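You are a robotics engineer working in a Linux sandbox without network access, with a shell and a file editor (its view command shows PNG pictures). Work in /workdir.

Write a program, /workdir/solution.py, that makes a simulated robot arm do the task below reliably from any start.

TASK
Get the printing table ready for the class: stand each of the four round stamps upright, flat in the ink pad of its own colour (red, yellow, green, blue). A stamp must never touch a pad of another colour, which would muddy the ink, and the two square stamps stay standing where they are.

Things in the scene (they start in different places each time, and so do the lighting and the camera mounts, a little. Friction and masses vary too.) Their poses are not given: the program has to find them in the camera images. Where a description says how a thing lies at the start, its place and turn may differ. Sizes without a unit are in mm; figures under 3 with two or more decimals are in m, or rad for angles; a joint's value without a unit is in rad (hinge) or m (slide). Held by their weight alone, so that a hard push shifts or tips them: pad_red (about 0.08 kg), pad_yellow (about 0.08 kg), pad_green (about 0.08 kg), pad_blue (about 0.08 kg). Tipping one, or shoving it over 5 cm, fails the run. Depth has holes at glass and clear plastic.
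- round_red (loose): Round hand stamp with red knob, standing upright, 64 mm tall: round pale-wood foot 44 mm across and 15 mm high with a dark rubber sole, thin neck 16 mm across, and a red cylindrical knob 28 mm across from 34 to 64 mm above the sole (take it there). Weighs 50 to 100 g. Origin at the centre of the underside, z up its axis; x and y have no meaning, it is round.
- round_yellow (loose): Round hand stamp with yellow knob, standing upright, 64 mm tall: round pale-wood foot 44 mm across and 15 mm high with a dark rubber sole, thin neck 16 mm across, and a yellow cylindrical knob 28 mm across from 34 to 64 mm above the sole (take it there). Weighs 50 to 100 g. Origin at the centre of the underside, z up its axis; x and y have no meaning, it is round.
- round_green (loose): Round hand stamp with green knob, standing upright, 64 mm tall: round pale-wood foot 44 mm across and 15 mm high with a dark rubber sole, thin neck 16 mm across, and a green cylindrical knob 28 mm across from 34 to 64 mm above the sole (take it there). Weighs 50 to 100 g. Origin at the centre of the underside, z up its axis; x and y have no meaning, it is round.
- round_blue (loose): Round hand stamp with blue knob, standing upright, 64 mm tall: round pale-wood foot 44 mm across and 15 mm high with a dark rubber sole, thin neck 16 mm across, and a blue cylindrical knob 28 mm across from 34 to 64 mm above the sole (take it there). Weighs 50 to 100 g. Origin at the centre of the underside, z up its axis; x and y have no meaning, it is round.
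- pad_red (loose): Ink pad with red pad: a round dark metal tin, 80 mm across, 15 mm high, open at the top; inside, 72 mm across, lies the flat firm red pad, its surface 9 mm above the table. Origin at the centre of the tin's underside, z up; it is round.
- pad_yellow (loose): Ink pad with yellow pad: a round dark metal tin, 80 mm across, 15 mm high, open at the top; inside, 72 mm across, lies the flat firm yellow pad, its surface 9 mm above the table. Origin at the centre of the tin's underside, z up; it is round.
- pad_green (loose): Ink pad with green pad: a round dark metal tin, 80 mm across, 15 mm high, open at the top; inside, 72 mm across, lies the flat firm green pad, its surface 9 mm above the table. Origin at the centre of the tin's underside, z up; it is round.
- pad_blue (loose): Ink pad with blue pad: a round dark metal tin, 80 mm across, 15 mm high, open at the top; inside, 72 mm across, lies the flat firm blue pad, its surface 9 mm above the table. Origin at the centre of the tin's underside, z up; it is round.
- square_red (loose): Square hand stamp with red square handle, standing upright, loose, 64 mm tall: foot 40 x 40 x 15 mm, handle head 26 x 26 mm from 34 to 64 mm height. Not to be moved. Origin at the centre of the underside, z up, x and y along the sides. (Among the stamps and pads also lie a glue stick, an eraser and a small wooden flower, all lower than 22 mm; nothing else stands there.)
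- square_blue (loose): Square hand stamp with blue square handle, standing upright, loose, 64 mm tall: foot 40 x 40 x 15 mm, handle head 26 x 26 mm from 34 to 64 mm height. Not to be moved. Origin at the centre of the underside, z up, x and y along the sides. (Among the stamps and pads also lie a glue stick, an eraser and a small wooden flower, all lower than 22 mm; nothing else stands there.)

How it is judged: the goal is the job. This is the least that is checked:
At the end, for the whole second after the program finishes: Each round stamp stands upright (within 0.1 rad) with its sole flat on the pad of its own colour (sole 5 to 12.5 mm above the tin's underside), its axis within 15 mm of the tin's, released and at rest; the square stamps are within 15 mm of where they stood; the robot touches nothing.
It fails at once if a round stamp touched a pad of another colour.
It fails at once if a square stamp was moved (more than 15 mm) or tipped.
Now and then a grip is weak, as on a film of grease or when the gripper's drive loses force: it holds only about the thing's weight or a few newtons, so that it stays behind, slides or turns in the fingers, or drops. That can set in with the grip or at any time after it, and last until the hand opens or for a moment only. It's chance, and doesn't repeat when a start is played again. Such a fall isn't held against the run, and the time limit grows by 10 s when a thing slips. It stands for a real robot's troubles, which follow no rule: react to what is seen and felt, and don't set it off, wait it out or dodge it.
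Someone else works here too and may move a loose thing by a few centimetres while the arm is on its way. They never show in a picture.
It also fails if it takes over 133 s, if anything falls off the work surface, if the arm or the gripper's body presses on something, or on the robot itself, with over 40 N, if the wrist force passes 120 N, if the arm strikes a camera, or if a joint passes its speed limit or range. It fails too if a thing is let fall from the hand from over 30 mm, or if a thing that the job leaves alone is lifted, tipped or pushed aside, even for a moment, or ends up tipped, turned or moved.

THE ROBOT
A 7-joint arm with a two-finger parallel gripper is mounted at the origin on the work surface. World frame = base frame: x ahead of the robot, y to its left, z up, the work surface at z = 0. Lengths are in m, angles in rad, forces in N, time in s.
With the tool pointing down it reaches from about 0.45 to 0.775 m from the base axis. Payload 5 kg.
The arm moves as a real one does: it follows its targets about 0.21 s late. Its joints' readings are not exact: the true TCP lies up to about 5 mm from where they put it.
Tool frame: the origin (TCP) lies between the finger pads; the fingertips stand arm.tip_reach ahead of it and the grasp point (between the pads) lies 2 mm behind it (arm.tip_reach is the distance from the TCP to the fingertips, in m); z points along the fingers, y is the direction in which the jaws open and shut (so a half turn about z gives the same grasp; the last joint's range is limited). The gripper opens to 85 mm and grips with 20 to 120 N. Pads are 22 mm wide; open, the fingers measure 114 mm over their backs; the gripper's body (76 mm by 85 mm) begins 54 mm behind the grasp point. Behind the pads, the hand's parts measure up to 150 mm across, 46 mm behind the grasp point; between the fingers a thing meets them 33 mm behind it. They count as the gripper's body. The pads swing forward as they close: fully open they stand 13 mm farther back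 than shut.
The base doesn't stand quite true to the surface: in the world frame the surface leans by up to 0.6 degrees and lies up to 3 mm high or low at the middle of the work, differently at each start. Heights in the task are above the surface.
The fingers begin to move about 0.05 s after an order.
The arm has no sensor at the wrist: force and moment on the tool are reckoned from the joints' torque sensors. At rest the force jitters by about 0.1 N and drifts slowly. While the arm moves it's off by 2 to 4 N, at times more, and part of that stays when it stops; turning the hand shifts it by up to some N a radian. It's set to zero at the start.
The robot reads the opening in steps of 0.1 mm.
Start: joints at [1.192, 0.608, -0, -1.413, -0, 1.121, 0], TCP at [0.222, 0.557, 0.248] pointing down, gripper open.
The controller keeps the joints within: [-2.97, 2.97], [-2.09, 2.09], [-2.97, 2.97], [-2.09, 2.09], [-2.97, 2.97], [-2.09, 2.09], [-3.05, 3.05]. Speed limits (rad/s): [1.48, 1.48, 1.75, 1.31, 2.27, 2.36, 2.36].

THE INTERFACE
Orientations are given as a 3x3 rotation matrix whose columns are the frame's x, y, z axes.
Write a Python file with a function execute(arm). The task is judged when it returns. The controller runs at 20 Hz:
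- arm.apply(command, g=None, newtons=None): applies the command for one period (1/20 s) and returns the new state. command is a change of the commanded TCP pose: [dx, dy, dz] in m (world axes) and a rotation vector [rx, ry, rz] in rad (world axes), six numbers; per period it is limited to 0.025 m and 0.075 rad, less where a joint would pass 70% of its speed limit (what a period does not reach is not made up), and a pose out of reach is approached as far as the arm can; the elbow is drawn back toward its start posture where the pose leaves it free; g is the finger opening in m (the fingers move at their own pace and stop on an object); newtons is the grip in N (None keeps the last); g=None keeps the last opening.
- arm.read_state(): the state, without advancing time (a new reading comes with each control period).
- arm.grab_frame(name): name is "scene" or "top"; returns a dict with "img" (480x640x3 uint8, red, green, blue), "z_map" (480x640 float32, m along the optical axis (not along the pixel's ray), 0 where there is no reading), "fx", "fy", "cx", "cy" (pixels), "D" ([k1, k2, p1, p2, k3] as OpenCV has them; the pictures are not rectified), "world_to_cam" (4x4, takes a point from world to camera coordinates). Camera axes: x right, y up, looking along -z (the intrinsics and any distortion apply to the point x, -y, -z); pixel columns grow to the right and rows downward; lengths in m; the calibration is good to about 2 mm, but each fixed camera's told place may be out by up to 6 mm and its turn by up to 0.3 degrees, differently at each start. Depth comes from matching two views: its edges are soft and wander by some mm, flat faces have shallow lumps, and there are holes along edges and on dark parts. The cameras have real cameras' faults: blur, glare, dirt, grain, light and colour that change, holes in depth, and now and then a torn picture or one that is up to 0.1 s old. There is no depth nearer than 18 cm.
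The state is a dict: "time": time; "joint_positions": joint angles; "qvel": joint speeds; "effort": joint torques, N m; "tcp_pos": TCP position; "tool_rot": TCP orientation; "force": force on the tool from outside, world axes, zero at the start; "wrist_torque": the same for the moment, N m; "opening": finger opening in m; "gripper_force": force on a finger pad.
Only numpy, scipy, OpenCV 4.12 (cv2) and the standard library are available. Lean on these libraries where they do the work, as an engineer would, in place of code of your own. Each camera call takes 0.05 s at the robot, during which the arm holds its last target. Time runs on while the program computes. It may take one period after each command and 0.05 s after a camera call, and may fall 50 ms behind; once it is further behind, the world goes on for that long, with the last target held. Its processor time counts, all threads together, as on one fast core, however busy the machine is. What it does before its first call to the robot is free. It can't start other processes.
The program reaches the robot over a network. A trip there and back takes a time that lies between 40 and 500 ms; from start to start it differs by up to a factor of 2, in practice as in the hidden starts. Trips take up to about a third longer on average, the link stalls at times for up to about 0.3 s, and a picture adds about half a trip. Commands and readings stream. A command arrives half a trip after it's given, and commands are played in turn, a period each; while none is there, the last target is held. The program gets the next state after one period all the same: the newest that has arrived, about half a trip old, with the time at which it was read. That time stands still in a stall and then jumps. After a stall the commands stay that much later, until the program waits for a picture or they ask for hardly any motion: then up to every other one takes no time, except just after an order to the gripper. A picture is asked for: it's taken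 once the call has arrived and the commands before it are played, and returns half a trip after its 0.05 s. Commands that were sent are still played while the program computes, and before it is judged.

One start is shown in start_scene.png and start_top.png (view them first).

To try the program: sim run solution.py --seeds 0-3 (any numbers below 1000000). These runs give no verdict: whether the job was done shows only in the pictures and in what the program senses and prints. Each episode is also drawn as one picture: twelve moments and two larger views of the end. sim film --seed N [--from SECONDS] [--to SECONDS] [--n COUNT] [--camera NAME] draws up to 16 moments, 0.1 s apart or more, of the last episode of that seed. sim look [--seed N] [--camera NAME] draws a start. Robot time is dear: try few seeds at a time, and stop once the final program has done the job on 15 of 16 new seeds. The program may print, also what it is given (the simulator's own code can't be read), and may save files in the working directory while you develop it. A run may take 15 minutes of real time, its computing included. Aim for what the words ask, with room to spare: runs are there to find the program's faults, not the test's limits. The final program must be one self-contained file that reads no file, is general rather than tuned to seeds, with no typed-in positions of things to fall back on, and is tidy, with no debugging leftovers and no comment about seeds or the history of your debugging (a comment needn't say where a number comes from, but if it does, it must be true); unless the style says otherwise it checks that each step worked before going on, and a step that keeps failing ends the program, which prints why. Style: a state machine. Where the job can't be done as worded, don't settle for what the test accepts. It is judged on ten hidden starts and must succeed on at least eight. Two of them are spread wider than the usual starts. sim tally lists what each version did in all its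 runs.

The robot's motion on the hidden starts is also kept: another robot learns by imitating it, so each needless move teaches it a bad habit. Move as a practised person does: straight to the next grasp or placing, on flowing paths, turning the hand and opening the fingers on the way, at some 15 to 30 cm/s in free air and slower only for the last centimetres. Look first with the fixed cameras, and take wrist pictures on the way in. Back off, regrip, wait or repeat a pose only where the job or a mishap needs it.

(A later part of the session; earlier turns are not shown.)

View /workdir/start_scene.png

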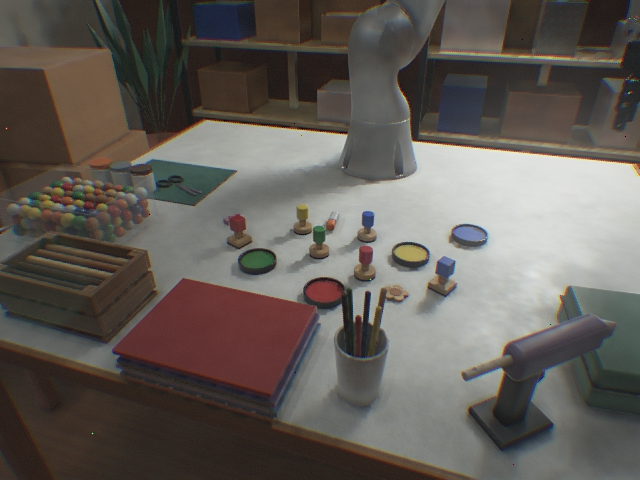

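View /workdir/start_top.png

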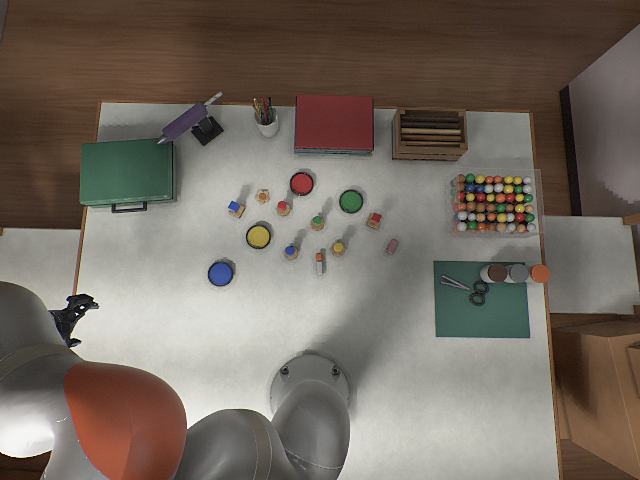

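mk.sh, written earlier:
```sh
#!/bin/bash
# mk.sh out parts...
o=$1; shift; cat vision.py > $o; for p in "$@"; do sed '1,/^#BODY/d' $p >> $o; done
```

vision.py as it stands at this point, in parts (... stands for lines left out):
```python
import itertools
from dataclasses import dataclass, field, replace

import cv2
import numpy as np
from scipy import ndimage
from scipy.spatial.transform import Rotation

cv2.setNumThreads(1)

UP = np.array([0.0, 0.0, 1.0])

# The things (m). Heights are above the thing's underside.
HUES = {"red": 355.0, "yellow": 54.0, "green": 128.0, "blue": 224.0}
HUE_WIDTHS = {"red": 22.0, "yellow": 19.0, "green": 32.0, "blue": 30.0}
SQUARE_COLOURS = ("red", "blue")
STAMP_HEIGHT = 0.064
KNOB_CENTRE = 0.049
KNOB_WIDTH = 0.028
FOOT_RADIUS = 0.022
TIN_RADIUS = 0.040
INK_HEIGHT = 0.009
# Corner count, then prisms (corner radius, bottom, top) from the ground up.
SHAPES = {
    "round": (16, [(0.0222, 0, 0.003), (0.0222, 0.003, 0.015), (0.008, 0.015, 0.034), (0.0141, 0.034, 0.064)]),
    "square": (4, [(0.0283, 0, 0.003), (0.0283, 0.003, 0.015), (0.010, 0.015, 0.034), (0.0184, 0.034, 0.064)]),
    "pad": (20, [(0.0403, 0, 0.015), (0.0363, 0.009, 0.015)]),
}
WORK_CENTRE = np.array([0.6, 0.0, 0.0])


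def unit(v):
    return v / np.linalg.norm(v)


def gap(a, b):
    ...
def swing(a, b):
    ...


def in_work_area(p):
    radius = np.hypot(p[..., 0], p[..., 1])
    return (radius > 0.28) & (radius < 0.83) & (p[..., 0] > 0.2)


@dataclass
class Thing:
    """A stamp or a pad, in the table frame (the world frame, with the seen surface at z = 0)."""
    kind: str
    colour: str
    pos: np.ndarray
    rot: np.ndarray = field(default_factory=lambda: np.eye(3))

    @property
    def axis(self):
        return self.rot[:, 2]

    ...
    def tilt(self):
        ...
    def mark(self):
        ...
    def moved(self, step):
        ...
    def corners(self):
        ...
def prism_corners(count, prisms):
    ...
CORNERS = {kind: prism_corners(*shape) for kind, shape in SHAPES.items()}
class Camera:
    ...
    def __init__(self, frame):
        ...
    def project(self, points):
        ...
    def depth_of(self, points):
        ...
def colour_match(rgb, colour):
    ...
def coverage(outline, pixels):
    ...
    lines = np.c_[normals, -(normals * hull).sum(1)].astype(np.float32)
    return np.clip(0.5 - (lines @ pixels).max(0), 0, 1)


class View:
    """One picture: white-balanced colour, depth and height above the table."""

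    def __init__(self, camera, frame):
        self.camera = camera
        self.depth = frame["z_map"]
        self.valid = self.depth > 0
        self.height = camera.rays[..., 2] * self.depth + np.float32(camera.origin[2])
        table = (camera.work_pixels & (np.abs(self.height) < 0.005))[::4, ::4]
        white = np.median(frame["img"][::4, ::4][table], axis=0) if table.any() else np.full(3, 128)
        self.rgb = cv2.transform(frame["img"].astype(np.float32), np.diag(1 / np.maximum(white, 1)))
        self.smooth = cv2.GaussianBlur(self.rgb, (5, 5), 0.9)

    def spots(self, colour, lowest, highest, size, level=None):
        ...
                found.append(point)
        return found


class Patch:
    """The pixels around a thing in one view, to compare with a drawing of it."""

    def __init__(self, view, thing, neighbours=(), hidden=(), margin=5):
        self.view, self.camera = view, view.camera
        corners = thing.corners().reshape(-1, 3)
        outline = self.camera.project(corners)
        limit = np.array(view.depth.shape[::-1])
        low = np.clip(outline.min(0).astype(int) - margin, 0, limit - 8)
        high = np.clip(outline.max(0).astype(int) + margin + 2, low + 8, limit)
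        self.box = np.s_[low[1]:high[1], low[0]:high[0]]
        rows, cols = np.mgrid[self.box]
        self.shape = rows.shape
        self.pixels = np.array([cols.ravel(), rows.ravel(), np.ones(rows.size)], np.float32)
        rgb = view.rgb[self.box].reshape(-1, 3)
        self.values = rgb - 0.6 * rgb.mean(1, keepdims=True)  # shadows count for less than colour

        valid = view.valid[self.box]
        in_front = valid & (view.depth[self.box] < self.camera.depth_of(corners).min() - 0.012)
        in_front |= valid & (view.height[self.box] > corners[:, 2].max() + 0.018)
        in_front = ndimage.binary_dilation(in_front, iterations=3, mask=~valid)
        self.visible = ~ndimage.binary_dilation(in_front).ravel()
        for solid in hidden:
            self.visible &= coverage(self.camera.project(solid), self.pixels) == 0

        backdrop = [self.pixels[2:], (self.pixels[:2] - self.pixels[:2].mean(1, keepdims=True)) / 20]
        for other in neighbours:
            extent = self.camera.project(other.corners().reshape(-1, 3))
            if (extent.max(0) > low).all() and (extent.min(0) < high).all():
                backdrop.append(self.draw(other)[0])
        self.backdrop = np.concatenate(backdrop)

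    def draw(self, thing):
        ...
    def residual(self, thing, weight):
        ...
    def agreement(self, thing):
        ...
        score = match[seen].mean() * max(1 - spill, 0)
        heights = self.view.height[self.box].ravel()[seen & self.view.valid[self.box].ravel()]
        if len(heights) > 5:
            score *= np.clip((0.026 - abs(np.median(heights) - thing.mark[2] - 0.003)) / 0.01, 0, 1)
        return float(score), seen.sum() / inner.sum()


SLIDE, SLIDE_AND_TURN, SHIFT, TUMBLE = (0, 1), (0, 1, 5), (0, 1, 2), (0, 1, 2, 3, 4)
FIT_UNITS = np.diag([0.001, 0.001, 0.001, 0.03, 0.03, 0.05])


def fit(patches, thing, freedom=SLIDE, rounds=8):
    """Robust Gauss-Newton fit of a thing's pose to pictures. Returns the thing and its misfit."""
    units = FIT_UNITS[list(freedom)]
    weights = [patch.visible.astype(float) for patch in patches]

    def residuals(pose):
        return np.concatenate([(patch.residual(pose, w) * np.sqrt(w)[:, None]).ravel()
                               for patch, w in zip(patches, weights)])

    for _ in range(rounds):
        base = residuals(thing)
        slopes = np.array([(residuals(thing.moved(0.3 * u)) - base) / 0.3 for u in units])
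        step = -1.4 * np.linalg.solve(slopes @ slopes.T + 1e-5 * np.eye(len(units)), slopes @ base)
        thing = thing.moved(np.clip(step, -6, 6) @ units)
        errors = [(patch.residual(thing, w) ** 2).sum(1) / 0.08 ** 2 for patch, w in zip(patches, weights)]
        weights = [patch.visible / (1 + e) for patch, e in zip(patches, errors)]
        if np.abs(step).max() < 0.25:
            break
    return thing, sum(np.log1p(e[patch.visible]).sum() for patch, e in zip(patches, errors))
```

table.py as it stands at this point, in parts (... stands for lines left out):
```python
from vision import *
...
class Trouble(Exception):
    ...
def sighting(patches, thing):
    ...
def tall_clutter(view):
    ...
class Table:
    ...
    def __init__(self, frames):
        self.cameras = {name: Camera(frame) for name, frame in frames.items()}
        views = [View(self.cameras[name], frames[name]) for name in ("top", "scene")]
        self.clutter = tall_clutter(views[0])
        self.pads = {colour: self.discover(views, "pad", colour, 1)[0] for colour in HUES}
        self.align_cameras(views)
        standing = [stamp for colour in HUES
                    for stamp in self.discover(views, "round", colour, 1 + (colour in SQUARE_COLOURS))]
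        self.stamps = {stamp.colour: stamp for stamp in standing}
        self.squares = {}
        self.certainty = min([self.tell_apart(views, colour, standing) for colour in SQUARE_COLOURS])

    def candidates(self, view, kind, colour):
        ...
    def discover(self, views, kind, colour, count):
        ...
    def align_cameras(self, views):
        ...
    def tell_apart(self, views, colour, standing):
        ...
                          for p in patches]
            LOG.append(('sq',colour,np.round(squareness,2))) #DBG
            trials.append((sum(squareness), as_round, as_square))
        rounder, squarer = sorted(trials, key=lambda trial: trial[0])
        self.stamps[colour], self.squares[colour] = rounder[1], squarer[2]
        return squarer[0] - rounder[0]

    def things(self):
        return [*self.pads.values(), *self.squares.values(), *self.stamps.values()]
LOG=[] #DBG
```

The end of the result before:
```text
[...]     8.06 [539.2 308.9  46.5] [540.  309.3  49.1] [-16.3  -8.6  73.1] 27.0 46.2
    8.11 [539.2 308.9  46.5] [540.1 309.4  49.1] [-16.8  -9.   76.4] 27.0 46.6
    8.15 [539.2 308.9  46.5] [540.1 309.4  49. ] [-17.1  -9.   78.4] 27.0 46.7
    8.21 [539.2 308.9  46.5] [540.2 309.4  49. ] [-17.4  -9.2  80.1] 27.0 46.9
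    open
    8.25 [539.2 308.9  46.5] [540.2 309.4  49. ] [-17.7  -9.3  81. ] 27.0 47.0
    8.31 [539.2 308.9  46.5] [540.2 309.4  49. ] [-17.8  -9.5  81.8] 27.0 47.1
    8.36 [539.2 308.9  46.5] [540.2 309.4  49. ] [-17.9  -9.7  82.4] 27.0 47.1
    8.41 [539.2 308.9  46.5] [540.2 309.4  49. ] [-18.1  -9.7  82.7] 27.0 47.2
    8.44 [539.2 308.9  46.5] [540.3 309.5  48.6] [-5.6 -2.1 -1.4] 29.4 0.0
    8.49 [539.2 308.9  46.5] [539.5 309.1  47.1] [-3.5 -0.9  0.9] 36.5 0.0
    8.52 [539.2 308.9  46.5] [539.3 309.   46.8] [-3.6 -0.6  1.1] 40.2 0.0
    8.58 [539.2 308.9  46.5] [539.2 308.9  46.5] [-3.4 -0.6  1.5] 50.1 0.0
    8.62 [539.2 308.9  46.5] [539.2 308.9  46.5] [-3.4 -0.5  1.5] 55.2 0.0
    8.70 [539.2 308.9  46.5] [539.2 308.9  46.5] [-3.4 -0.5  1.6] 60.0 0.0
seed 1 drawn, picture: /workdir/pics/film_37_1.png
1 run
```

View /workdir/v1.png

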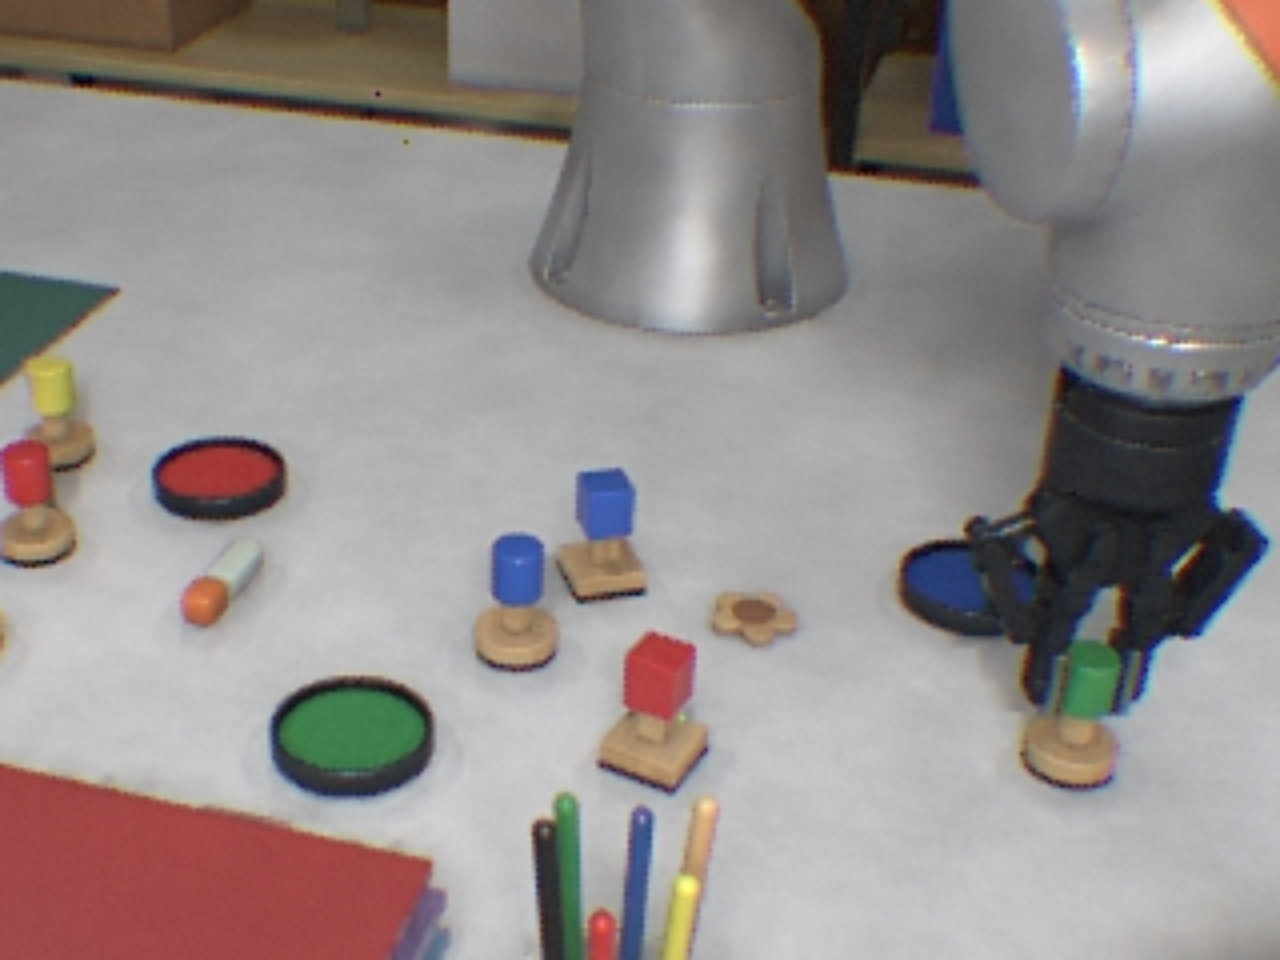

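```bash
cd /workdir; python3 - <<'E'
v=open('vision.py').read()
v=v.replace('''import itertools
from dataclasses import dataclass, field, replace
''','''"""Stand each round stamp in the ink pad of its own colour.

Stamps and pads are found by fitting drawings of their known shapes to the pictures of the two
fixed cameras. A state machine (Job) then moves the stamps one by one. It looks again just before
each grasp and each placing, feels for the grip and the touch-down, and searches for a stamp that
got away.
"""
import itertools
from dataclasses import dataclass, field, replace
from enum import Enum, auto
''').replace('from scipy.spatial.transform','from scipy.interpolate import BSpline\nfrom scipy.spatial import cKDTree\nfrom scipy.spatial.transform')
v=v.replace('''SLIDE, SLIDE_AND_TURN, SHIFT, TUMBLE = (0, 1), (0, 1, 5), (0, 1, 2), (0, 1, 2, 3, 4)
FIT_UNITS = np.diag([0.001, 0.001, 0.001, 0.03, 0.03, 0.05])
''','''# Ways in which a fit may move a thing: each row is one small step for Thing.moved.
STEPS = np.diag([0.001, 0.001, 0.001, 0.03, 0.03, 0.05])
SLIDE, SLIDE_AND_TURN, TUMBLE = STEPS[:2], STEPS[[0, 1, 5]], STEPS[:5]
''').replace("    units = FIT_UNITS[list(freedom)]\n","").replace("in units]","in freedom]").replace("len(units)","len(freedom)").replace("@ units","@ freedom")
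v=v.replace("def __init__(self, camera, frame):\n        self.camera = camera\n","def __init__(self, camera, frame, hand=()):\n        self.camera = camera\n        self.hand = hand  # corners of boxes around the hand's parts\n")
v=v.replace("neighbours=(), hidden=(), margin","neighbours=(), margin").replace('''        for solid in hidden:
            self.visible &= coverage(self.camera.project(solid), self.pixels) == 0
''','''        for solid in view.hand:
            if gap(solid.mean(0), self.camera.origin) < gap(thing.mark, self.camera.origin) + 0.04:
                self.visible &= coverage(self.camera.project(solid), self.pixels) == 0
''')
open('vision.py','w').write(v)
t=open('table.py').read()
t=t[:t.index('    def things(self)')]+'''    def things(self, but=None):
        return [t for group in (self.pads, self.squares, self.stamps) for t in group.values() if t is not but]

    def surface(self, point):
        """World height of the surface; the cameras tell its lean better than its level."""
        slope_x, slope_y, level = np.mean([camera.plane for camera in self.cameras.values()], axis=0)
        return np.dot([slope_x, slope_y], (point - WORK_CENTRE)[:2]) + np.clip(0.4 * level, -0.003, 0.003)

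    def is_placed(self, colour):
        stamp = self.stamps[colour]
        return gap(stamp.pos, self.pads[colour].pos) < PLACED_WITHIN and stamp.tilt < 0.1

    def refresh(self, views, but=None):
        """Bring every thing up to date from new pictures."""
        for thing in self.things(but):
            self.track(views, thing)

    def track(self, views, thing):
        """Look for a thing where it was, then nearby, and note the outcome in thing.status."""
        others = self.things(but=thing)
        patches = [Patch(view, thing, others) for view in views]
        score, share = sighting(patches, thing)
        if share > 0.25:
            found = fit(patches, thing, rounds=5)[0]
            score, share = sighting(patches, found)
            shift = gap(found.pos, thing.pos)
            if score > 0.5 and share > 0.25 and shift < 0.008:
                if share > 0.6 or shift > 0.005:
                    thing.pos = found.pos
                thing.status, thing.confirmed = Sight.SEEN, True
                return
        rivals = [t for t in others if t.colour == thing.colour and (t.kind == "pad") == (thing.kind == "pad")]
        guesses = [guess for view in views for guess in self.candidates(view, thing.kind, thing.colour)
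                   if gap(guess.pos, thing.pos) < 0.12 and all(gap(guess.pos, t.pos) > 0.03 for t in rivals)]
        for guess in guesses[:3] if thing.tilt < 0.1 else ():
            found = replace(thing, pos=np.r_[guess.pos[:2], thing.pos[2]])
            for margin in (8, 5):
                patches = [Patch(view, found, others, margin) for view in views]
                found = self.grounded(fit(patches, found)[0])
            new_score, new_share = sighting(patches, found)
            if new_score > 0.55 and new_share > 0.25:
                dbg('  moved', thing.kind, thing.colour, (found.pos - thing.pos) * 1e3, score, share, new_score, new_share) #DBG
                thing.pos, thing.status, thing.confirmed = found.pos, Sight.SEEN, True
                return
        thing.status = Sight.GONE if share > 0.6 and score < 0.25 else Sight.HIDDEN
        if thing.status is Sight.GONE:
            thing.confirmed = False
        if share>.25: dbg('  unseen', thing.kind, thing.colour, thing.status, score, share) #DBG

    def grounded(self, thing):
        """An upright round stamp put at the height of what is under it: its pad or the table."""
        if thing.kind != "round":
            return thing
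        on_pad = gap(thing.pos, self.pads[thing.colour].pos) < TIN_RADIUS
        return replace(thing, pos=np.r_[thing.pos[:2], INK_HEIGHT * on_pad], rot=np.eye(3))

    def find_stray(self, views, colour):
        """A round stamp wherever it is, be it standing, leaning or lying; None if not in sight."""
        others = self.things(but=self.stamps[colour])
        pad = self.pads[colour]
        spots = []
        for lowest, view in itertools.product((0.035, 0.016), views):
            for spot in view.spots(colour, lowest, 0.09, KNOB_WIDTH):
                is_ink = gap(spot, pad.pos) < TIN_RADIUS and spot[2] < 0.018
                taken = np.array([self.squares[colour].pos, *spots])
                if not is_ink and gap(taken, spot).min() > 0.028 and not (gap(self.clutter, spot) < 0.025).any():
                    spots.append(spot + 0.01 * unit(spot - view.camera.origin))
        for spot in spots[:4]:
            room = Thing("reach", colour, spot * [1, 1, 0])
            patches = [Patch(view, room, others, margin=2) for view in views]
            if spot[2] > 0.03:
                axes = [UP]
            else:
                axes = [unit(np.array([np.cos(a), np.sin(a), LYING_SLOPE])) for a in np.arange(12) * np.pi / 6]
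            starts = [Thing("round", colour, spot - KNOB_CENTRE * axis, swing(UP, axis)) for axis in axes]
            starts = sorted((fit(patches, start, SLIDE, 3) for start in starts), key=lambda r: r[1])[:3]
            if len(views) == 1 and spot[2] > 0.03:
                starts = [fit(patches, self.grounded(starts[0][0]))]
            freedom = TUMBLE if len(views) > 1 else STEPS[[0, 1, 3, 4]]
            stamp = min((fit(patches, start, freedom, 12) for start, _ in starts), key=lambda r: r[1])[0]
            patches = [Patch(view, stamp, others) for view in views]
            dbg('  stray', spot * 1e3, stamp.pos * 1e3, stamp.axis*100, stamp.tilt, sighting(patches, stamp)) #DBG
            if stamp.tilt < 0.15:
                stamp = fit(patches, self.grounded(stamp))[0]
            score, share = sighting(patches, stamp)
            if score > 0.4 and share > 0.4:
                return stamp
        return None
LOG=[] #DBG
'''
open('table.py','w').write(t)
v=open('vision.py').read()
v=v.replace('''@dataclass
class Thing''','''class Sight(Enum):
    """What the latest look told of a thing."""
    SEEN = auto()
    HIDDEN = auto()
    GONE = auto()


@dataclass(eq=False)
class Thing''').replace('''np.eye(3))

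    @property
    def axis''','''np.eye(3))
    status: Sight = Sight.SEEN
    confirmed: bool = True  # seen at this place since it came to it

    @property
    def axis''').replace('''0.009, 0.015)]),
''','''0.009, 0.015)]),
    "reach": (8, [(0.06, 0, 0.075)]),  # the room a stamp can take up around its knob
''').replace("INK_HEIGHT = 0.009\n","INK_HEIGHT = 0.009\nLYING_SLOPE = -0.16  # of the axis of a stamp that rests on the edges of foot and knob\nPLACED_WITHIN = 0.009  # of the pad's centre; the foot meets the rim at 14 mm\n")
open('vision.py','w').write(v)
E
cat > motion.py <<'E'
from table import *
#BODY


# The arm.
PERIOD = 0.05
SHOULDER_HEIGHT, UPPER_ARM, FOREARM, WRIST_TO_TCP = 0.36, 0.42, 0.40, 0.2823
JOINT_LOW = np.array([-2.9, -2.0, -2.9, -2.07, -2.9, 0.3, -2.9])
JOINT_HIGH = np.array([2.9, 2.0, 2.9, -0.45, 2.9, 2.0, 2.9])
JOINT_SPEEDS = 0.6 * np.array([1.48, 1.48, 1.75, 1.31, 2.27, 2.36, 2.36])
SPEED, TURN_SPEED, ACCELERATION = 0.28, 1.2, 0.9
OPEN = 0.06
GRIP = 20.0  # ample for a stamp, yet it gives way along the knob before a touch-down gets hard
HOVER = 0.05  # above a grasp; the fingertips then clear the knob
DOWN = np.diag([1.0, -1.0, -1.0])
BOX_CORNERS = np.array(list(itertools.product((-1, 1), repeat=3)))


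def joint_angles(pos, rot):
    """Elbow-up joint angles for arrays of tool poses."""
    wrist = pos - WRIST_TO_TCP * rot[:, :, 2] - SHOULDER_HEIGHT * UP
    cosine = ((wrist ** 2).sum(1) - UPPER_ARM ** 2 - FOREARM ** 2) / (2 * UPPER_ARM * FOREARM)
    bend = np.arccos(np.clip(cosine, -1, 1))
    base = np.arctan2(wrist[:, 1], wrist[:, 0])
    lean = (np.arctan2(np.hypot(wrist[:, 0], wrist[:, 1]), wrist[:, 2])
            - np.arctan2(FOREARM * np.sin(bend), UPPER_ARM + FOREARM * np.cos(bend)))
    forearm = Rotation.from_euler("ZY", np.c_[base, lean + bend])
    hand = forearm.inv() * Rotation.from_matrix(rot * [-1, -1, 1])
    return np.c_[base, lean, np.zeros_like(base), -bend, hand.as_euler("ZYZ")]


def hand_boxes(opening):
    """Centres and half sizes, in the tool frame, of boxes around fingers, links, body and wrist."""
    finger = opening / 2 + 0.009
    centres = [[0, finger, -0.01], [0, -finger, -0.01], [0, 0, -0.06], [0, 0, -0.103], [0, 0, -0.24]]
    halves = [[0.011, 0.009, 0.026]] * 2 + [[0.02, 0.072, 0.025], [0.038, 0.043, 0.047], [0.07, 0.07, 0.09]]
    return np.array(centres), np.array(halves)


def hand_corners(pos, rot, opening):
    centres, halves = hand_boxes(opening)
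    return (centres[:, None] + halves[:, None] * BOX_CORNERS) @ rot.T + pos


def pose_costs(table, stamp, pos, rot):
    """How unfit each tool pose is: out of the joints' range, tight on room, or hiding the knob."""
    joints = joint_angles(pos, rot)
    beyond = np.maximum(np.maximum(JOINT_LOW - joints, joints - JOINT_HIGH), 0).sum(1)
    points = np.concatenate([table.clutter, *(t.corners()[-1, 1] for t in table.things(but=stamp))])
    points = points[gap(points, pos[0]) < 0.25]
    local = ((points - pos[:, None]) @ rot).astype(np.float32)
    room = np.min([np.linalg.norm(np.maximum(np.abs(local - centre) - half, 0), axis=2).min(1, initial=1)
                   for centre, half in zip(*hand_boxes(OPEN))], axis=0)
    sight_line = unit((table.cameras["scene"].origin - pos[0]) * [1, 1, 0])
    return (UNFIT * (beyond > 0) + UNFIT * (room < 0.004) + 200 * np.maximum(0.02 - room, 0)
            + (rot[:, :, 1] @ sight_line) ** 2 + 0.1 * np.abs(joints[:, 6]))


UNFIT = 50.0
SPINS = Rotation.from_euler("z", np.arange(0, 360, 10), degrees=True).as_matrix()


def turn_angles(rots, rot):
    return Rotation.from_matrix(rots @ rot.T).magnitude()


def plan_placing(table, held, hand_rot):
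    """Cost and tool pose for standing a stamp, given in the tool frame, in the middle of its pad."""
    rots = SPINS @ swing(hand_rot @ held.axis, UP) @ hand_rot
    places = table.pads[held.colour].pos + INK_HEIGHT * UP - rots @ held.pos
    costs = pose_costs(table, table.stamps[held.colour], places, rots) + 0.5 * turn_angles(rots, hand_rot)
    best = costs.argmin()
    return costs[best], places[best], rots[best]


def plan_grasp(table, stamp, hand_rot):
    """Tool pose at the knob: along the stamp's axis, or pitched about the jaws as little as will do."""
    for size in (45, 55) if stamp.tilt > 0.9 else (0, 15, 30):
        options = []
        for pitch in {size, -size}:
            upright = swing(UP, stamp.axis) @ SPINS @ Rotation.from_euler(
                "z", np.arctan2(stamp.axis[1], stamp.axis[0])).as_matrix()
            rots = upright @ DOWN @ Rotation.from_euler("y", pitch, degrees=True).as_matrix()
            rots = rots[(rots[:, 2, 2] < -0.5) & (np.abs(rots[:, 2, 1]) < (0.05 if stamp.tilt > 0.9 else 0.4))]
            if not len(rots):
                continue
            lowest = np.array([hand_corners(stamp.mark, rot, OPEN)[..., 2].min() for rot in rots])
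            places = stamp.mark + np.maximum(0.006 - lowest, 0.001)[:, None] * UP
            costs = pose_costs(table, stamp, places, rots) + 0.3 * turn_angles(rots, hand_rot)
            best = costs.argmin()
            pos, rot = places[best], rots[best]
            options.append((costs[best] + plan_placing(table, in_hand(stamp, pos, rot), rot)[0], pos, rot))
        options.sort(key=lambda option: option[0])
        if options and options[0][0] < UNFIT:
            return options[0][1:]
    return None


def in_hand(stamp, pos, rot):
    """The stamp in the frame of a tool at this pose."""
    return replace(stamp, pos=rot.T @ (stamp.pos - pos), rot=rot.T @ stamp.rot)


ROUTE_BASIS = BSpline.design_matrix(np.linspace(0, 1, 61), [0, 0, 0, 0.25, 0.5, 0.75, 1, 1, 1], 2).toarray()


def plan_route(table, start, end, cruises, load=None, hang=0.017):
    """A smooth path up, across and down, for a hand whose lowest point is `hang` below the TCP.

    With a load it bends, where that is cheap, to keep from passing over other pads and stamps."""
    length = gap(start, end)
    ahead = (end - start) * [1, 1, 0] / max(length, 1e-6)
    lead = min(0.12, length / 3)
    bows = np.linspace(-1, 1, 9) * min(0.12, length / 2)
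    bow_out, bow_in, cruise = np.array(list(itertools.product(bows, bows, cruises))).T
    along = np.array([0, 0, lead, length - lead, length, length])
    controls = np.repeat([start + np.outer(along, ahead)], len(cruise), axis=0)
    controls[:, 2] += np.outer(bow_out, np.cross(UP, ahead))
    controls[:, 3] += np.outer(bow_in, np.cross(UP, ahead))
    controls[..., 2] = np.maximum(np.interp([0, 0, 1, 2, 3, 3], [0, 3], [start[2], end[2]]), cruise[:, None])
    controls[:, 0], controls[:, -1] = start, end
    paths = ROUTE_BASIS @ controls

    def within(distance, limit):
        return np.clip((limit - distance) / 0.01, 0, 1)

    radius, bottom = gap(paths, np.zeros(2)), paths[..., 2] - hang
    inner, outer = min(0.44, *radius[0, [0, -1]]), max(0.73, *radius[0, [0, -1]])
    toll = 1 + 2000 * np.maximum(np.maximum(inner - radius, radius - outer), 0)
    distance, nearest = table.clutter_index.query(paths[..., :2], distance_upper_bound=0.08)
    toll += 30 * within(distance, 0.08) * within(bottom, np.r_[table.clutter[:, 2], 0][nearest] + 0.05)
    for thing in table.things(but=load):
        distance = gap(paths, thing.pos)
        if thing.kind != "pad":
            toll += 30 * within(distance, 0.07) * within(bottom, thing.pos[2] + STAMP_HEIGHT + 0.018)
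        if load is not None and thing is not table.pads[load.colour]:
            toll += 2 * within(distance, 0.075 if thing.kind == "pad" else 0.06)
    return paths[(np.linalg.norm(np.diff(paths, axis=1), axis=2) * toll[:, 1:]).sum(1).argmin()]


def descent(start, end):
    """A path down that has made up any sideways offset by half way."""
    share = np.linspace(0, 1, 25)
    sideways = smoothstep(2 * share)
    return start + (end - start) * np.c_[sideways, sideways, share]


def smoothstep(x):
    x = np.clip(x, 0, 1)
    return x * x * (3 - 2 * x)


class Hand:
    """Streams paths to the arm and keeps the commanded pose (world frame)."""

    def __init__(self, arm):
        self.arm = arm
        self.state = arm.read_state()
        self.pos, self.rot = self.state["tcp_pos"], self.state["tool_rot"]
        self.opening = None

    def step(self, pos=None, rot=None):
        """Command a pose for one period; without one, hold still."""
        pos, rot = self.pos if pos is None else pos, self.rot if rot is None else rot
        turn = Rotation.from_matrix(rot @ self.rot.T).as_rotvec()
        self.state = self.arm.apply(np.r_[pos - self.pos, turn], self.opening, GRIP)
        self.pos, self.rot = pos, rot
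        TRACE.append((pos, self.state)) #DBG

    def wait(self, until, seconds):
        for _ in range(round(seconds / PERIOD)):
            if until():
                return True
            self.step()
        return until()

    def holds_knob(self):
        return abs(self.state["opening"] - KNOB_WIDTH) < 0.007

    def follow(self, path, rot=None, end_speed=0.0, braking=ACCELERATION, stop=lambda: False):
        """Run along a path, turning to rot on the way. Returns False if stopped early."""
        turn = Rotation.from_matrix((self.rot if rot is None else rot) @ self.rot.T).as_rotvec()
        turns = np.outer(smoothstep(np.linspace(-0.15, 1.05, len(path))), turn)
        first_rot = self.rot
        joints = joint_angles(path, Rotation.from_rotvec(turns).as_matrix() @ first_rot)
        moves = np.diff(path, axis=0)
        lengths = np.linalg.norm(moves, axis=1) + 1e-9
        # Stretch each piece until full speed along it suits the joints and the turn as well.
        stretched = np.max([lengths, SPEED / TURN_SPEED * np.linalg.norm(np.diff(turns, axis=0), axis=1),
                            SPEED * (np.abs(np.diff(np.unwrap(joints, axis=0), axis=0)) / JOINT_SPEEDS).max(1)], axis=0)
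        curvature = np.linalg.norm(np.diff(moves / stretched[:, None], axis=0), axis=1) / stretched[1:]
        speeds = np.r_[0.05, np.clip(np.sqrt(1.2 * ACCELERATION / (curvature + 1e-9)), 0.04, SPEED), end_speed]
        for i, length in enumerate(stretched):
            speeds[i + 1] = min(speeds[i + 1], np.sqrt(speeds[i] ** 2 + 2 * ACCELERATION * length))
        for i, length in reversed(list(enumerate(stretched))):
            speeds[i] = min(speeds[i], np.sqrt(speeds[i + 1] ** 2 + 2 * braking * length))
        times = np.r_[0, np.cumsum(2 * stretched / (speeds[1:] + speeds[:-1]))]
        ticks = np.linspace(0, times[-1], int(times[-1] / PERIOD) + 2)[1:]
        for pose in np.array([np.interp(ticks, times, column) for column in np.c_[path, turns].T]).T:
            if stop():
                return False
            self.step(pose[:3], Rotation.from_rotvec(pose[3:]).as_matrix() @ first_rot)
        return True

    def creep(self, depth, speed, stop):
        """Sink slowly by at most this depth. Returns False if stopped early."""
        for _ in range(round(depth / (speed * PERIOD))):
            if stop():
                return False
            self.step(self.pos - speed * PERIOD * UP)
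        return not self.wait(stop, 0.3)

    def settle(self, height_within=0.001):
        """Wait for the arm to reach the commanded pose, making up what it has fallen short by."""
        goal, rot = self.pos, self.rot

        def there():
            error = self.state["tcp_pos"] - goal
            return (np.hypot(*error[:2]) < 0.002 and abs(error[2]) < height_within
                    and turn_angles(self.state["tool_rot"], rot) < 0.03)

        for _ in range(2):
            if self.wait(there, 1.5):
                return
            dbg('  RESYNC', (self.state["tcp_pos"] - goal) * 1e3) #DBG
            self.pos, self.rot = self.state["tcp_pos"], self.state["tool_rot"]
            self.follow(descent(self.pos, goal), rot)
        if not self.wait(there, 1.5):
            raise Trouble("the arm does not reach its target")
E
cat > job.py <<'E'
from motion import *
#BODY


TIME_LIMIT = 128.0
MAX_TRIES = 6  # of any one step for one stamp
TRAVEL_HEIGHT = 0.122


class State(Enum):
    SURVEY = auto()
    CHOOSE = auto()
    REACH = auto()
    GRASP = auto()
    CARRY = auto()
    PLACE = auto()
    SEARCH = auto()
    VERIFY = auto()
    DONE = auto()


class Job:
    """The state machine: each state is a method that returns the next state."""

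    def __init__(self, arm):
        self.arm = arm
        self.hand = Hand(arm)
        self.home = self.hand.pos
        self.table = None
        self.colour = None  # of the stamp being dealt with
        self.held = None  # that stamp in the tool frame, while gripped
        self.bias = np.zeros(3)  # where the arm has a point, less where the cameras have it
        self.bias_samples = []

    def run(self):
        state, tries = State.SURVEY, Counter()
        while state is not State.DONE:
            tries[state, self.colour] += 1
            if state is not State.CHOOSE and tries[state, self.colour] > MAX_TRIES:
                raise Trouble(f"{state.name} keeps failing" + (f" for the {self.colour} stamp" if self.colour else ""))
            if self.hand.state["time"] > TIME_LIMIT and state in (State.REACH, State.SEARCH):
                raise Trouble("out of time")
            dbg('%.2f' % self.hand.state['time'], state.name, self.colour) #DBG
            state = getattr(self, state.name.lower())()

    # States.

    def survey(self):
        """Find all stamps and pads before the arm gets in the way."""
        try:
            self.table = Table({name: self.arm.grab_frame(name) for name in ("top", "scene")})
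            if self.table.certainty < 0.12:
                raise Trouble("cannot tell round from square")
        except Trouble as trouble:
            print(f"Looking again: {trouble}.")
            return State.SURVEY
        dbg('  cert %.2f' % self.table.certainty, self.table.offset * 1e3) #DBG
        return State.CHOOSE

    def choose(self):
        """Take next the stamp that begins the shortest round of those left."""
        table = self.table
        left = [colour for colour in HUES if not table.is_placed(colour)]
        if not left:
            return State.VERIFY

        def empty_travel(order):
            starts = [self.hand.pos] + [table.pads[colour].pos for colour in order]
            return sum(gap(start, table.stamps[colour].pos) for start, colour in zip(starts, order))

        for colour in dict.fromkeys(order[0] for order in sorted(itertools.permutations(left), key=empty_travel)):
            self.grasp_pose = plan_grasp(table, table.stamps[colour], self.hand.rot)
            if self.grasp_pose is not None:
                self.colour = colour
                return State.REACH
        raise Trouble(f"no room or reach to move these stamps: {', '.join(left)}")

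    def reach(self):
        """Go to just above the stamp and see that it is still there."""
        pos, rot = self.grasp_pose
        expected = self.stamp.pos
        self.travel(np.r_[pos[:2], max(pos[2], KNOB_CENTRE) + HOVER], rot, end_speed=0.08)
        if self.stamp.tilt > 0.1:
            return State.GRASP
        self.look_at(self.stamp)
        if self.stamp.status is Sight.GONE:
            return State.SEARCH
        if gap(self.stamp.pos, expected) > 0.012:
            print(f"The {self.colour} stamp has been moved.")
            self.grasp_pose = plan_grasp(self.table, self.stamp, self.hand.rot)
            return State.CHOOSE if self.grasp_pose is None else State.REACH
        self.grasp_pose = pos + self.stamp.pos - expected, rot
        return State.GRASP

    def grasp(self):
        """Go down, close on the knob and measure how it sits in the hand."""
        hand, stamp = self.hand, self.stamp
        goal = self.to_arm(self.grasp_pose[0])
        bumped = self.feeler(8.0)
        careful = 0.008 if stamp.tilt > 0.9 else 0.0  # the fingertips come close to the table
        if not hand.follow(descent(hand.pos, goal + careful * UP), braking=0.35, stop=bumped):
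            return self.mishap("was bumped by the fingers")
        if careful and not hand.creep(careful, 0.006, bumped):
            hand.step(np.r_[hand.pos[:2], hand.state["tcp_pos"][2] + 0.005])
        hand.wait(lambda: bumped() or hand.state["tcp_pos"][2] < hand.pos[2] + 0.008, 1.0)
        if bumped() and not careful:
            return self.mishap("was bumped by the fingers")
        hand.settle(height_within=0.008)
        hand.opening = 0.0
        hand.wait(lambda: hand.state["opening"] < KNOB_WIDTH + 0.008, 1.2)
        views = self.look("scene")
        if not hand.wait(lambda: hand.holds_knob() and hand.state["gripper_force"] > 0, 0.6):
            return self.mishap("is not between the fingers")

        # The jaws have centred the knob, which shows the cameras' error in that direction.
        pos, rot = self.tool_pose()
        jaws = rot[:, 1]
        patches = [Patch(views[0], stamp, self.table.things(but=stamp), margin=7)]
        centred = fit(patches, stamp, np.array([np.r_[0.001 * jaws, 0, 0, 0]]))[0]
        error = (pos - centred.mark) @ jaws
        dbg('  grip %.1f mm %.1f N err %.1f' % (hand.state['opening'] * 1e3, hand.state['gripper_force'], error * 1e3), 'yaw %.0f' % np.degrees(np.arctan2(rot[1, 0], rot[0, 0])), np.round(sighting(patches, centred), 2).tolist(), hand.state['force']) #DBG
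        if stamp.tilt < 0.1 and abs(error) < 0.015 and sighting(patches, centred)[0] > 0.5:
            self.learn_bias(jaws, error)
        self.held = in_hand(stamp, *self.tool_pose())
        self.held.pos[1] -= self.held.mark[1]
        self.table.refresh(views, but=stamp)
        return State.CARRY

    def carry(self):
        """Bring the stamp to just above its pad; see that the pad is there and the stamp has not slid."""
        hand, pad = self.hand, self.table.pads[self.colour]
        expected = pad.pos
        cost, pos, rot = plan_placing(self.table, self.held, hand.rot)
        if cost >= 2 * UNFIT:
            raise Trouble(f"no room or reach at the {self.colour} pad")
        hang = pos[2] - INK_HEIGHT
        righting = (hand.rot @ self.held.axis)[2] < 0.9
        cruises = [hang + 0.1] if righting else [hang + 0.052, hang + 0.095]
        route = plan_route(self.table, self.to_table(hand.pos), pos + 0.028 * UP, cruises, self.stamp, hang)
        if not hand.follow(self.to_arm(route), rot, end_speed=0.05, stop=lambda: not hand.holds_knob()):
            return self.mishap("slipped out of the fingers")
        views = self.look_at(pad)
        if not hand.holds_knob():
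            return self.mishap("slipped out of the fingers")
        if pad.status is Sight.GONE:
            raise Trouble(f"the {self.colour} pad is gone")
        if self.has_shifted(views[0]):
            print(f"The {self.colour} stamp has shifted in the fingers.")
            if (hand.rot @ self.held.axis)[2] < np.cos(0.15):
                return State.CARRY
        if gap(pad.pos, expected) > 0.012:
            print(f"The {self.colour} pad has been moved.")
            return State.CARRY
        return State.PLACE

    def place(self):
        """Lower the stamp until the pad is felt to carry it, and let go."""
        hand = self.hand
        seat = self.table.pads[self.colour].pos + INK_HEIGHT * UP
        goal = self.to_arm(seat - hand.rot @ self.held.pos)
        landed = self.feeler(5.0)

        def stop():
            return landed() or not hand.holds_knob()

        if hand.follow(descent(hand.pos, goal + 0.001 * UP), braking=0.25, stop=stop):
            hand.creep(0.012, 0.0025, stop)
        if not hand.holds_knob():
            return self.mishap("slipped out of the fingers")
        dbg('  touch at %.1f cmd %.1f' % ((hand.state['tcp_pos'][2] - goal[2]) * 1e3, (hand.pos[2] - goal[2]) * 1e3), landed(), hand.state['force']) #DBG
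        felt = landed()
        hand.opening = OPEN
        hand.step(np.r_[hand.pos[:2], min(hand.state["tcp_pos"][2], hand.pos[2] + 0.01)])
        if not hand.wait(lambda: hand.state["opening"] > KNOB_WIDTH + 0.004, 1.5):
            raise Trouble("the gripper does not open")
        if not felt:
            return self.mishap("was not felt to land")
        self.held = None
        self.table.stamps[self.colour] = Thing("round", self.colour, seat, confirmed=False)
        return State.CHOOSE

    def search(self):
        """Find a stray stamp: from here if it is plain to see, else with the arm out of the way."""
        self.rise()
        self.hand.settle(height_within=0.005)
        stamp = self.table.find_stray(self.look("scene"), self.colour)
        if stamp is None or stamp.tilt > 0.1 or self.table.is_on_a_rim(stamp):
            stamp = None
            for bearing in self.bearings_clear_of(self.stamp.pos):
                self.stand_aside(bearing)
                views = self.look("top", "scene")
                self.table.refresh(views, but=self.stamp)
                stamp = self.table.find_stray(views, self.colour)
                if stamp is not None:
                    break
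        if stamp is None:
            return State.SEARCH
        self.table.stamps[self.colour] = stamp
        return State.CHOOSE

    def verify(self):
        """Lift clear and see that every stamp stands in its pad."""
        self.rise()
        for name in ("scene", "top"):
            self.table.refresh(self.look(name))
            doubtful = [colour for colour, stamp in self.table.stamps.items() if not stamp.confirmed]
            if not doubtful:
                return State.DONE if all(map(self.table.is_placed, HUES)) else State.CHOOSE
        self.colour = doubtful[0]
        return State.SEARCH

    # Frames.

    @property
    def stamp(self):
        return self.table.stamps[self.colour]

    def to_arm(self, points):
        return points + self.bias + self.table.surface(points)[..., None] * UP

    def to_table(self, points):
        return points - self.bias - self.table.surface(points)[..., None] * UP

    def tool_pose(self):
        """The measured pose of the tool in the table frame."""
        return self.to_table(self.hand.state["tcp_pos"]), self.hand.state["tool_rot"]

    def learn_bias(self, direction, error):
        self.bias_samples.append(np.r_[direction[:2], error + self.bias @ direction])
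        directions, amounts = np.split(np.array(self.bias_samples), [2], axis=1)
        self.bias[:2] = np.linalg.solve(directions.T @ directions + 0.2 * np.eye(2), directions.T @ amounts[:, 0])

    # Senses.

    def look(self, *names):
        views = []
        for name in names:
            frame = self.arm.grab_frame(name)
            self.hand.state = self.arm.read_state()
            FRAMES.append((name, frame, self.hand.state)) #DBG
            hand = hand_corners(*self.tool_pose(), self.hand.state["opening"])
            views.append(View(self.table.cameras[name], frame, hand[:4]))
        if self.held is not None:
            self.carry_along()
        return views

    def look_at(self, thing):
        """Update the table from the scene camera, and from both cameras if that does not show the thing."""
        for names in (["scene"], ["scene", "top"]):
            views = self.look(*names)
            self.table.refresh(views, but=None if self.held is None else self.stamp)
            if thing.status is Sight.SEEN:
                break
        return views

    def carry_along(self):
        """Move the record of the held stamp to where the hand has it."""
        pos, rot = self.tool_pose()
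        self.stamp.pos, self.stamp.rot = pos + rot @ self.held.pos, rot @ self.held.rot

    def has_shifted(self, view):
        """Whether the stamp has slid or turned in the fingers; if so, measure it again with the arm at rest."""
        for at_rest in (False, True):
            if at_rest:
                self.hand.settle()
                view, = self.look("scene")
            pos, rot = self.tool_pose()
            jaws = rot[:, 1]
            freedom = np.array([STEPS[2], np.r_[0.001 * jaws, 0, 0, 0], np.r_[0, 0, 0, 0.03 * jaws]])
            patches = [Patch(view, self.stamp, self.table.things(but=self.stamp), margin=10)]
            starts = [self.stamp.moved(np.r_[0, 0, -drop, 0, 0, 0]) for drop in (0, 0.013)]
            seen = min((fit(patches, start, freedom[:2], 4) for start in starts), key=lambda r: r[1])[0]
            slid = self.stamp.pos[2] - seen.pos[2]
            turned = fit(patches, seen, freedom, 5)[0]
            angle = turn_angles(turned.rot, self.stamp.rot)
            dbg('  inhand', (seen.pos - self.stamp.pos) * 1e3, 'turn %.2f' % angle, np.round(sighting(patches, seen), 2).tolist(), 'lag', (self.hand.pos - self.hand.state['tcp_pos']) * 1e3) #DBG
            if angle > 0.25:
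                seen = turned
            if (slid < 0.004 and angle <= 0.25) or sighting(patches, seen)[0] < 0.4:
                return False
        self.held = in_hand(seen, pos, rot)
        return True

    def feeler(self, newtons):
        """A test for an upward push this much stronger than now."""
        before = self.hand.state["force"][2]
        return lambda: self.hand.state["force"][2] > before + newtons

    # Moves with the empty hand.

    def travel(self, pos, rot, end_speed=0.0):
        start = self.to_table(self.hand.pos)
        short_hop = gap(start, pos) < 0.07 and start[2] > pos[2] - 0.005
        self.hand.opening = OPEN
        route = plan_route(self.table, start, pos, [pos[2] if short_hop else TRAVEL_HEIGHT])
        self.hand.follow(self.to_arm(route), rot, end_speed)

    def rise(self):
        lift = TRAVEL_HEIGHT - self.to_table(self.hand.pos)[2]
        if lift > 0.005:
            self.hand.follow(np.linspace(self.hand.pos, self.hand.pos + lift * UP, 20))

    def bearings_clear_of(self, pos):
        """Directions from the base in which the arm should leave a place open to both cameras."""
        start, near = np.arctan2(self.home[1], self.home[0]), np.arctan2(pos[1], pos[0]) + 0.8
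        return [near, start] if near < start - 0.1 else [start]

    def stand_aside(self, bearing):
        heading = Rotation.from_euler("z", bearing).as_matrix()
        self.travel(heading @ [0.52, 0, self.home[2]], heading @ DOWN)
        self.hand.settle(height_within=0.01)

    def mishap(self, what):
        print(f"The {self.colour} stamp {what}.")
        if self.held is not None:
            self.carry_along()
        self.held = None
        self.hand.opening = OPEN
        return State.SEARCH


def execute(arm):
    try:
        job = Job(arm) #DBG
        job.run() #DBG
        #REL Job(arm).run()
        print("All four round stamps stand in their pads.")
    except Trouble as trouble:
        print(f"Stopped: {trouble}.")
    finally: #DBG
        dump(job) #DBG
TRACE, FRAMES = [], [] #DBG
np.set_printoptions(precision=1, suppress=True, linewidth=200) #DBG
def dbg(*a): print(*a) #DBG
def dump(job): #DBG
    import pickle, os #DBG
    T = job.table; print('END %.1f' % job.hand.state['time'], {c: ((T.stamps[c].pos - T.pads[c].pos) * 1e3).round(1).tolist() for c in HUES}, job.bias * 1e3) #DBG
    n = 'data/r_%s.pkl' % os.urandom(3).hex(); print(n); pickle.dump((TRACE, FRAMES), open(n, 'wb')) #DBG
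E
python3 - <<'E'
t=open('table.py').read()
t=t.replace('''    def surface(self, point):''','''    def surface(self, points):''').replace("np.dot([slope_x, slope_y], (point - WORK_CENTRE)[:2])","(points - WORK_CENTRE) @ [slope_x, slope_y, 0]")
t=t.replace("        self.pads = {","        self.clutter_index = cKDTree(self.clutter[:, :2])\n        self.pads = {")
t=t.replace('''    def refresh(''','''    def is_on_a_rim(self, stamp):
        return any(PLACED_WITHIN < gap(stamp.pos, pad.pos) < TIN_RADIUS + FOOT_RADIUS for pad in self.pads.values())

    def refresh(''')
open('table.py','w').write(t)
v=open('vision.py').read().replace("import itertools\n","import itertools\nfrom collections import Counter\n"); open('vision.py','w').write(v)
j=open('job.py').read().replace("        self.held = None  # that","        self.grasp_pose = None  # of the tool, for that stamp\n        self.held = None  # that"); open('job.py','w').write(j)
E
cat > build.sh <<'E'
./mk.sh dev.py table.py motion.py job.py; grep -v '#DBG' dev.py | sed 's/#REL //' > solution.py
E
bash build.sh; time sim run dev.py --seeds 0-1
```

```text
seed 0: ran (30.57 s, 2.17 s of it while the program computed)
  peaks (forces smoothed over 0.04 s; joint_speed as a share of its limit): {'wrist_N': 48.08, 'joint_speed': 0.53}
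  printed:
    0.00 SURVEY None
      cert 0.55 [ 6.4 -0.2  0. ]
    0.00 CHOOSE None
    0.00 REACH green
    3.67 GRASP green
      grip 27.4 mm 20.9 N err -1.2 yaw 20 [0.77, 0.94] [ 0.6 -5.  15.2]
    5.19 CARRY green
      inhand [ 2.4 -6.5  7.2] turn 0.02 [0.79, 0.62] lag [ 6.5  8.7 -6.4]
    6.74 PLACE green
      touch at 0.4 cmd -0.6 True [ 5.5 -3.5  5.6]
    8.21 CHOOSE green
    8.21 REACH blue
      unseen pad green Sight.HIDDEN 0.34253911300187145 0.9886685552407932
    9.68 GRASP blue
      grip 27.4 mm 21.0 N err -2.4 yaw -10 [0.98, 0.7] [ 3.1 -6.9 10.7]
      unseen pad green Sight.HIDDEN 0.2857864895194866 0.9915730337078652
    11.22 CARRY blue
      unseen pad green Sight.HIDDEN 0.2570324913431255 0.9859550561797753
      inhand [-1.1  7.3  5.4] turn 0.05 [0.84, 0.63] lag [ 4.6 -9.9 -6.6]
    12.65 PLACE blue
      touch at 0.9 cmd -0.3 True [ 2.4 -5.   4.1]
    14.00 CHOOSE blue
    14.00 REACH yellow
      unseen pad green Sight.HIDDEN 0.26791676368876827 0.980225988700565
      unseen pad blue Sight.GONE 0.22963986431689995 0.9893617021276596
    15.62 GRASP yellow
      grip 27.4 mm 20.5 N err 4.7 yaw 20 [0.87, 0.74] [ 2.7 -1.5  8.7]
      unseen pad green Sight.HIDDEN 0.32954445027748025 0.9915254237288136
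      unseen pad blue Sight.HIDDEN 0.2633664642537227 0.9947089947089947
    17.20 CARRY yellow
      unseen pad green Sight.HIDDEN 0.3195829995413098 0.9772079772079773
      unseen pad blue Sight.GONE 0.2327246821856852 0.9789473684210527
      inhand [ 1.2 -3.4  4. ] turn 0.31 [0.62, 0.85] lag [ 9.6  6.6 -5.5]
      inhand [ 0.8 -2.1  3.6] turn 0.11 [0.93, 0.89] lag [ 0.2  0.1 -0.1]
    19.96 PLACE yellow
      touch at 0.4 cmd -0.6 True [ 2.6 -3.7  8.9]
    21.37 CHOOSE yellow
    21.37 REACH red
      unseen pad yellow Sight.HIDDEN 0.4809930177514923 0.9785407725321889
      unseen pad blue Sight.HIDDEN 0.26540285131283264 0.9815303430079155
    23.02 GRASP red
      grip 27.5 mm 20.2 N err -4.5 yaw 20 [0.87, 0.65] [ 3.8 -4.5  5.1]
      unseen pad yellow Sight.HIDDEN 0.4561796016875324 0.9827586206896551
      unseen pad blue Sight.GONE 0.22815254929069728 0.9815789473684211
    24.85 CARRY red
      unseen pad yellow Sight.HIDDEN 0.44903760263369275 0.9849785407725322
      unseen pad green Sight.HIDDEN 0.32173791672911756 0.9857954545454546
      inhand [-2.4  6.7  1.8] turn 0.05 [0.63, 0.67] lag [  0.2 -10.2  -5.7]
    26.60 PLACE red
      touch at 2.9 cmd -0.1 True [ 5.9 -3.1 11.5]
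    28.06 CHOOSE red
    28.06 VERIFY red
      unseen pad red Sight.HIDDEN 0.3376490060972706 0.9147826086956522
      unseen pad yellow Sight.HIDDEN 0.4734457405384109 0.9871244635193133
      unseen pad green Sight.HIDDEN 0.28799793460836665 0.9774011299435028
      unseen pad blue Sight.GONE 0.16218875906181462 0.8620689655172413
    All four round stamps stand in their pads.
    END 29.0 {'red': [-1.0, 0.1, 9.0], 'yellow': [-2.3, -2.2, 9.0], 'green': [-0.9, -0.3, 9.0], 'blue': [1.1, 1.8, 9.0]} [2.1 1.9 0. ]
    data/r_283e94.pkl
seed 1: ran (35.39 s, 2.32 s of it while the program computed)
  peaks (forces smoothed over 0.04 s; joint_speed as a share of its limit): {'wrist_N': 22.81, 'joint_speed': 0.58}
  printed:
    0.00 SURVEY None
      cert 0.62 [-10.    7.4   0. ]
    0.00 CHOOSE None
    0.00 REACH green
    3.01 GRASP green
      grip 27.4 mm 21.4 N err -0.6 yaw 10 [0.97, 0.84] [-6.1  0.3  5.5]
    4.54 CARRY green
      inhand [-1.3  7.3 -1. ] turn 0.08 [0.73, 0.65] lag [ -5.2 -12.   -5.7]
    6.66 PLACE green
      touch at 1.1 cmd -0.3 True [-6.  -0.1  9.7]
    8.02 CHOOSE green
    8.02 REACH red
      unseen pad green Sight.HIDDEN 0.2805925314276187 0.9429735234215886
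    9.74 GRASP red
      grip 27.5 mm 20.5 N err 6.9 yaw 20 [0.99, 0.64] [-3.9  1.   8. ]
      unseen pad green Sight.HIDDEN 0.2818828216070733 0.9429735234215886
    11.31 CARRY red
      unseen pad green Sight.HIDDEN 0.27668644017639904 0.9613034623217923
      inhand [ 1.3 -3.6  2.3] turn 0.07 [0.99, 0.81] lag [-6.9  4.8 -6.1]
    12.68 PLACE red
      touch at -10.8 cmd -11.0 False [-4.8  0.6  2.3]
    The red stamp was not felt to land.
    18.63 SEARCH red
      stray [ 427.1 -182.    57.2] [ 428.7 -182.6    9.2] [-9.5 -1.5 99.5] 0.09591455719725418 (0.9723995140697548, 1.0)
    19.79 CHOOSE red
    19.79 REACH yellow
      unseen pad red Sight.HIDDEN 0.26844769693583276 1.0
      unseen pad green Sight.HIDDEN 0.27662713053557525 0.9511201629327902
    20.88 GRASP yellow
      grip 27.5 mm 20.4 N err 5.5 yaw 20 [0.97, 0.71] [-5.2  1.1  8.7]
      unseen pad red Sight.HIDDEN 0.27497705141607603 1.0
      unseen pad green Sight.HIDDEN 0.2797370883827696 0.9490835030549898
    22.53 CARRY yellow
      unseen pad red Sight.HIDDEN 0.28085954585329076 0.9954545454545455
      unseen pad green Sight.HIDDEN 0.28049394928311716 0.9552845528455285
      inhand [-2.4  6.5  3.5] turn 0.06 [0.9, 0.62] lag [ 9.2  2.  -6.1]
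    24.22 PLACE yellow
      touch at 1.0 cmd -0.3 True [-4.   0.8  5.9]
    25.61 CHOOSE yellow
    25.61 REACH blue
      unseen pad red Sight.HIDDEN 0.2818333072436886 1.0
      unseen pad yellow Sight.HIDDEN 0.3797251618144614 0.9893048128342246
      unseen pad green Sight.HIDDEN 0.27931809869561336 0.951417004048583
    27.52 GRASP blue
      grip 27.5 mm 20.4 N err -0.4 yaw 20 [1.0, 0.97] [-5.2 -0.3  9. ]
      unseen pad red Sight.HIDDEN 0.2680909336912929 1.0
      unseen pad yellow Sight.HIDDEN 0.3755586769466429 0.9759358288770054
      unseen pad green Sight.HIDDEN 0.277280932602965 0.9491869918699187
    29.12 CARRY blue
      unseen pad red Sight.HIDDEN 0.27947031326688465 1.0
      unseen pad yellow Sight.HIDDEN 0.375308838992912 0.9625668449197861
      unseen pad green Sight.HIDDEN 0.28008833881627354 0.9511201629327902
      inhand [ 2.9 -8.1  4.9] turn 0.09 [0.88, 0.51] lag [-6.   9.  -5.5]
    30.97 PLACE blue
      touch at -1.0 cmd -1.9 True [-5.1 -0.5  5.1]
    33.04 CHOOSE blue
    33.04 VERIFY blue
      unseen pad red Sight.HIDDEN 0.2814356552537216 1.0
      unseen pad yellow Sight.HIDDEN 0.35348903677490867 0.976
      unseen pad green Sight.HIDDEN 0.27468622958775407 0.9613034623217923
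      unseen pad blue Sight.GONE 0.0 0.9744408945686901
    All four round stamps stand in their pads.
    END 33.8 {'red': [-1.1, 4.0, 9.0], 'yellow': [-1.1, 3.5, 9.0], 'green': [0.6, 4.5, 9.0], 'blue': [1.8, -0.8, 9.0]} [ 5.2 -3.   0. ]
    data/r_1448f6.pkl
seed 0 drawn, picture: /workdir/pics/film_39_0.png
seed 1 drawn, picture: /workdir/pics/film_39_1.png
2 run

real	0m50.216s
user	0m0.028s
sys	0m0.004s
```

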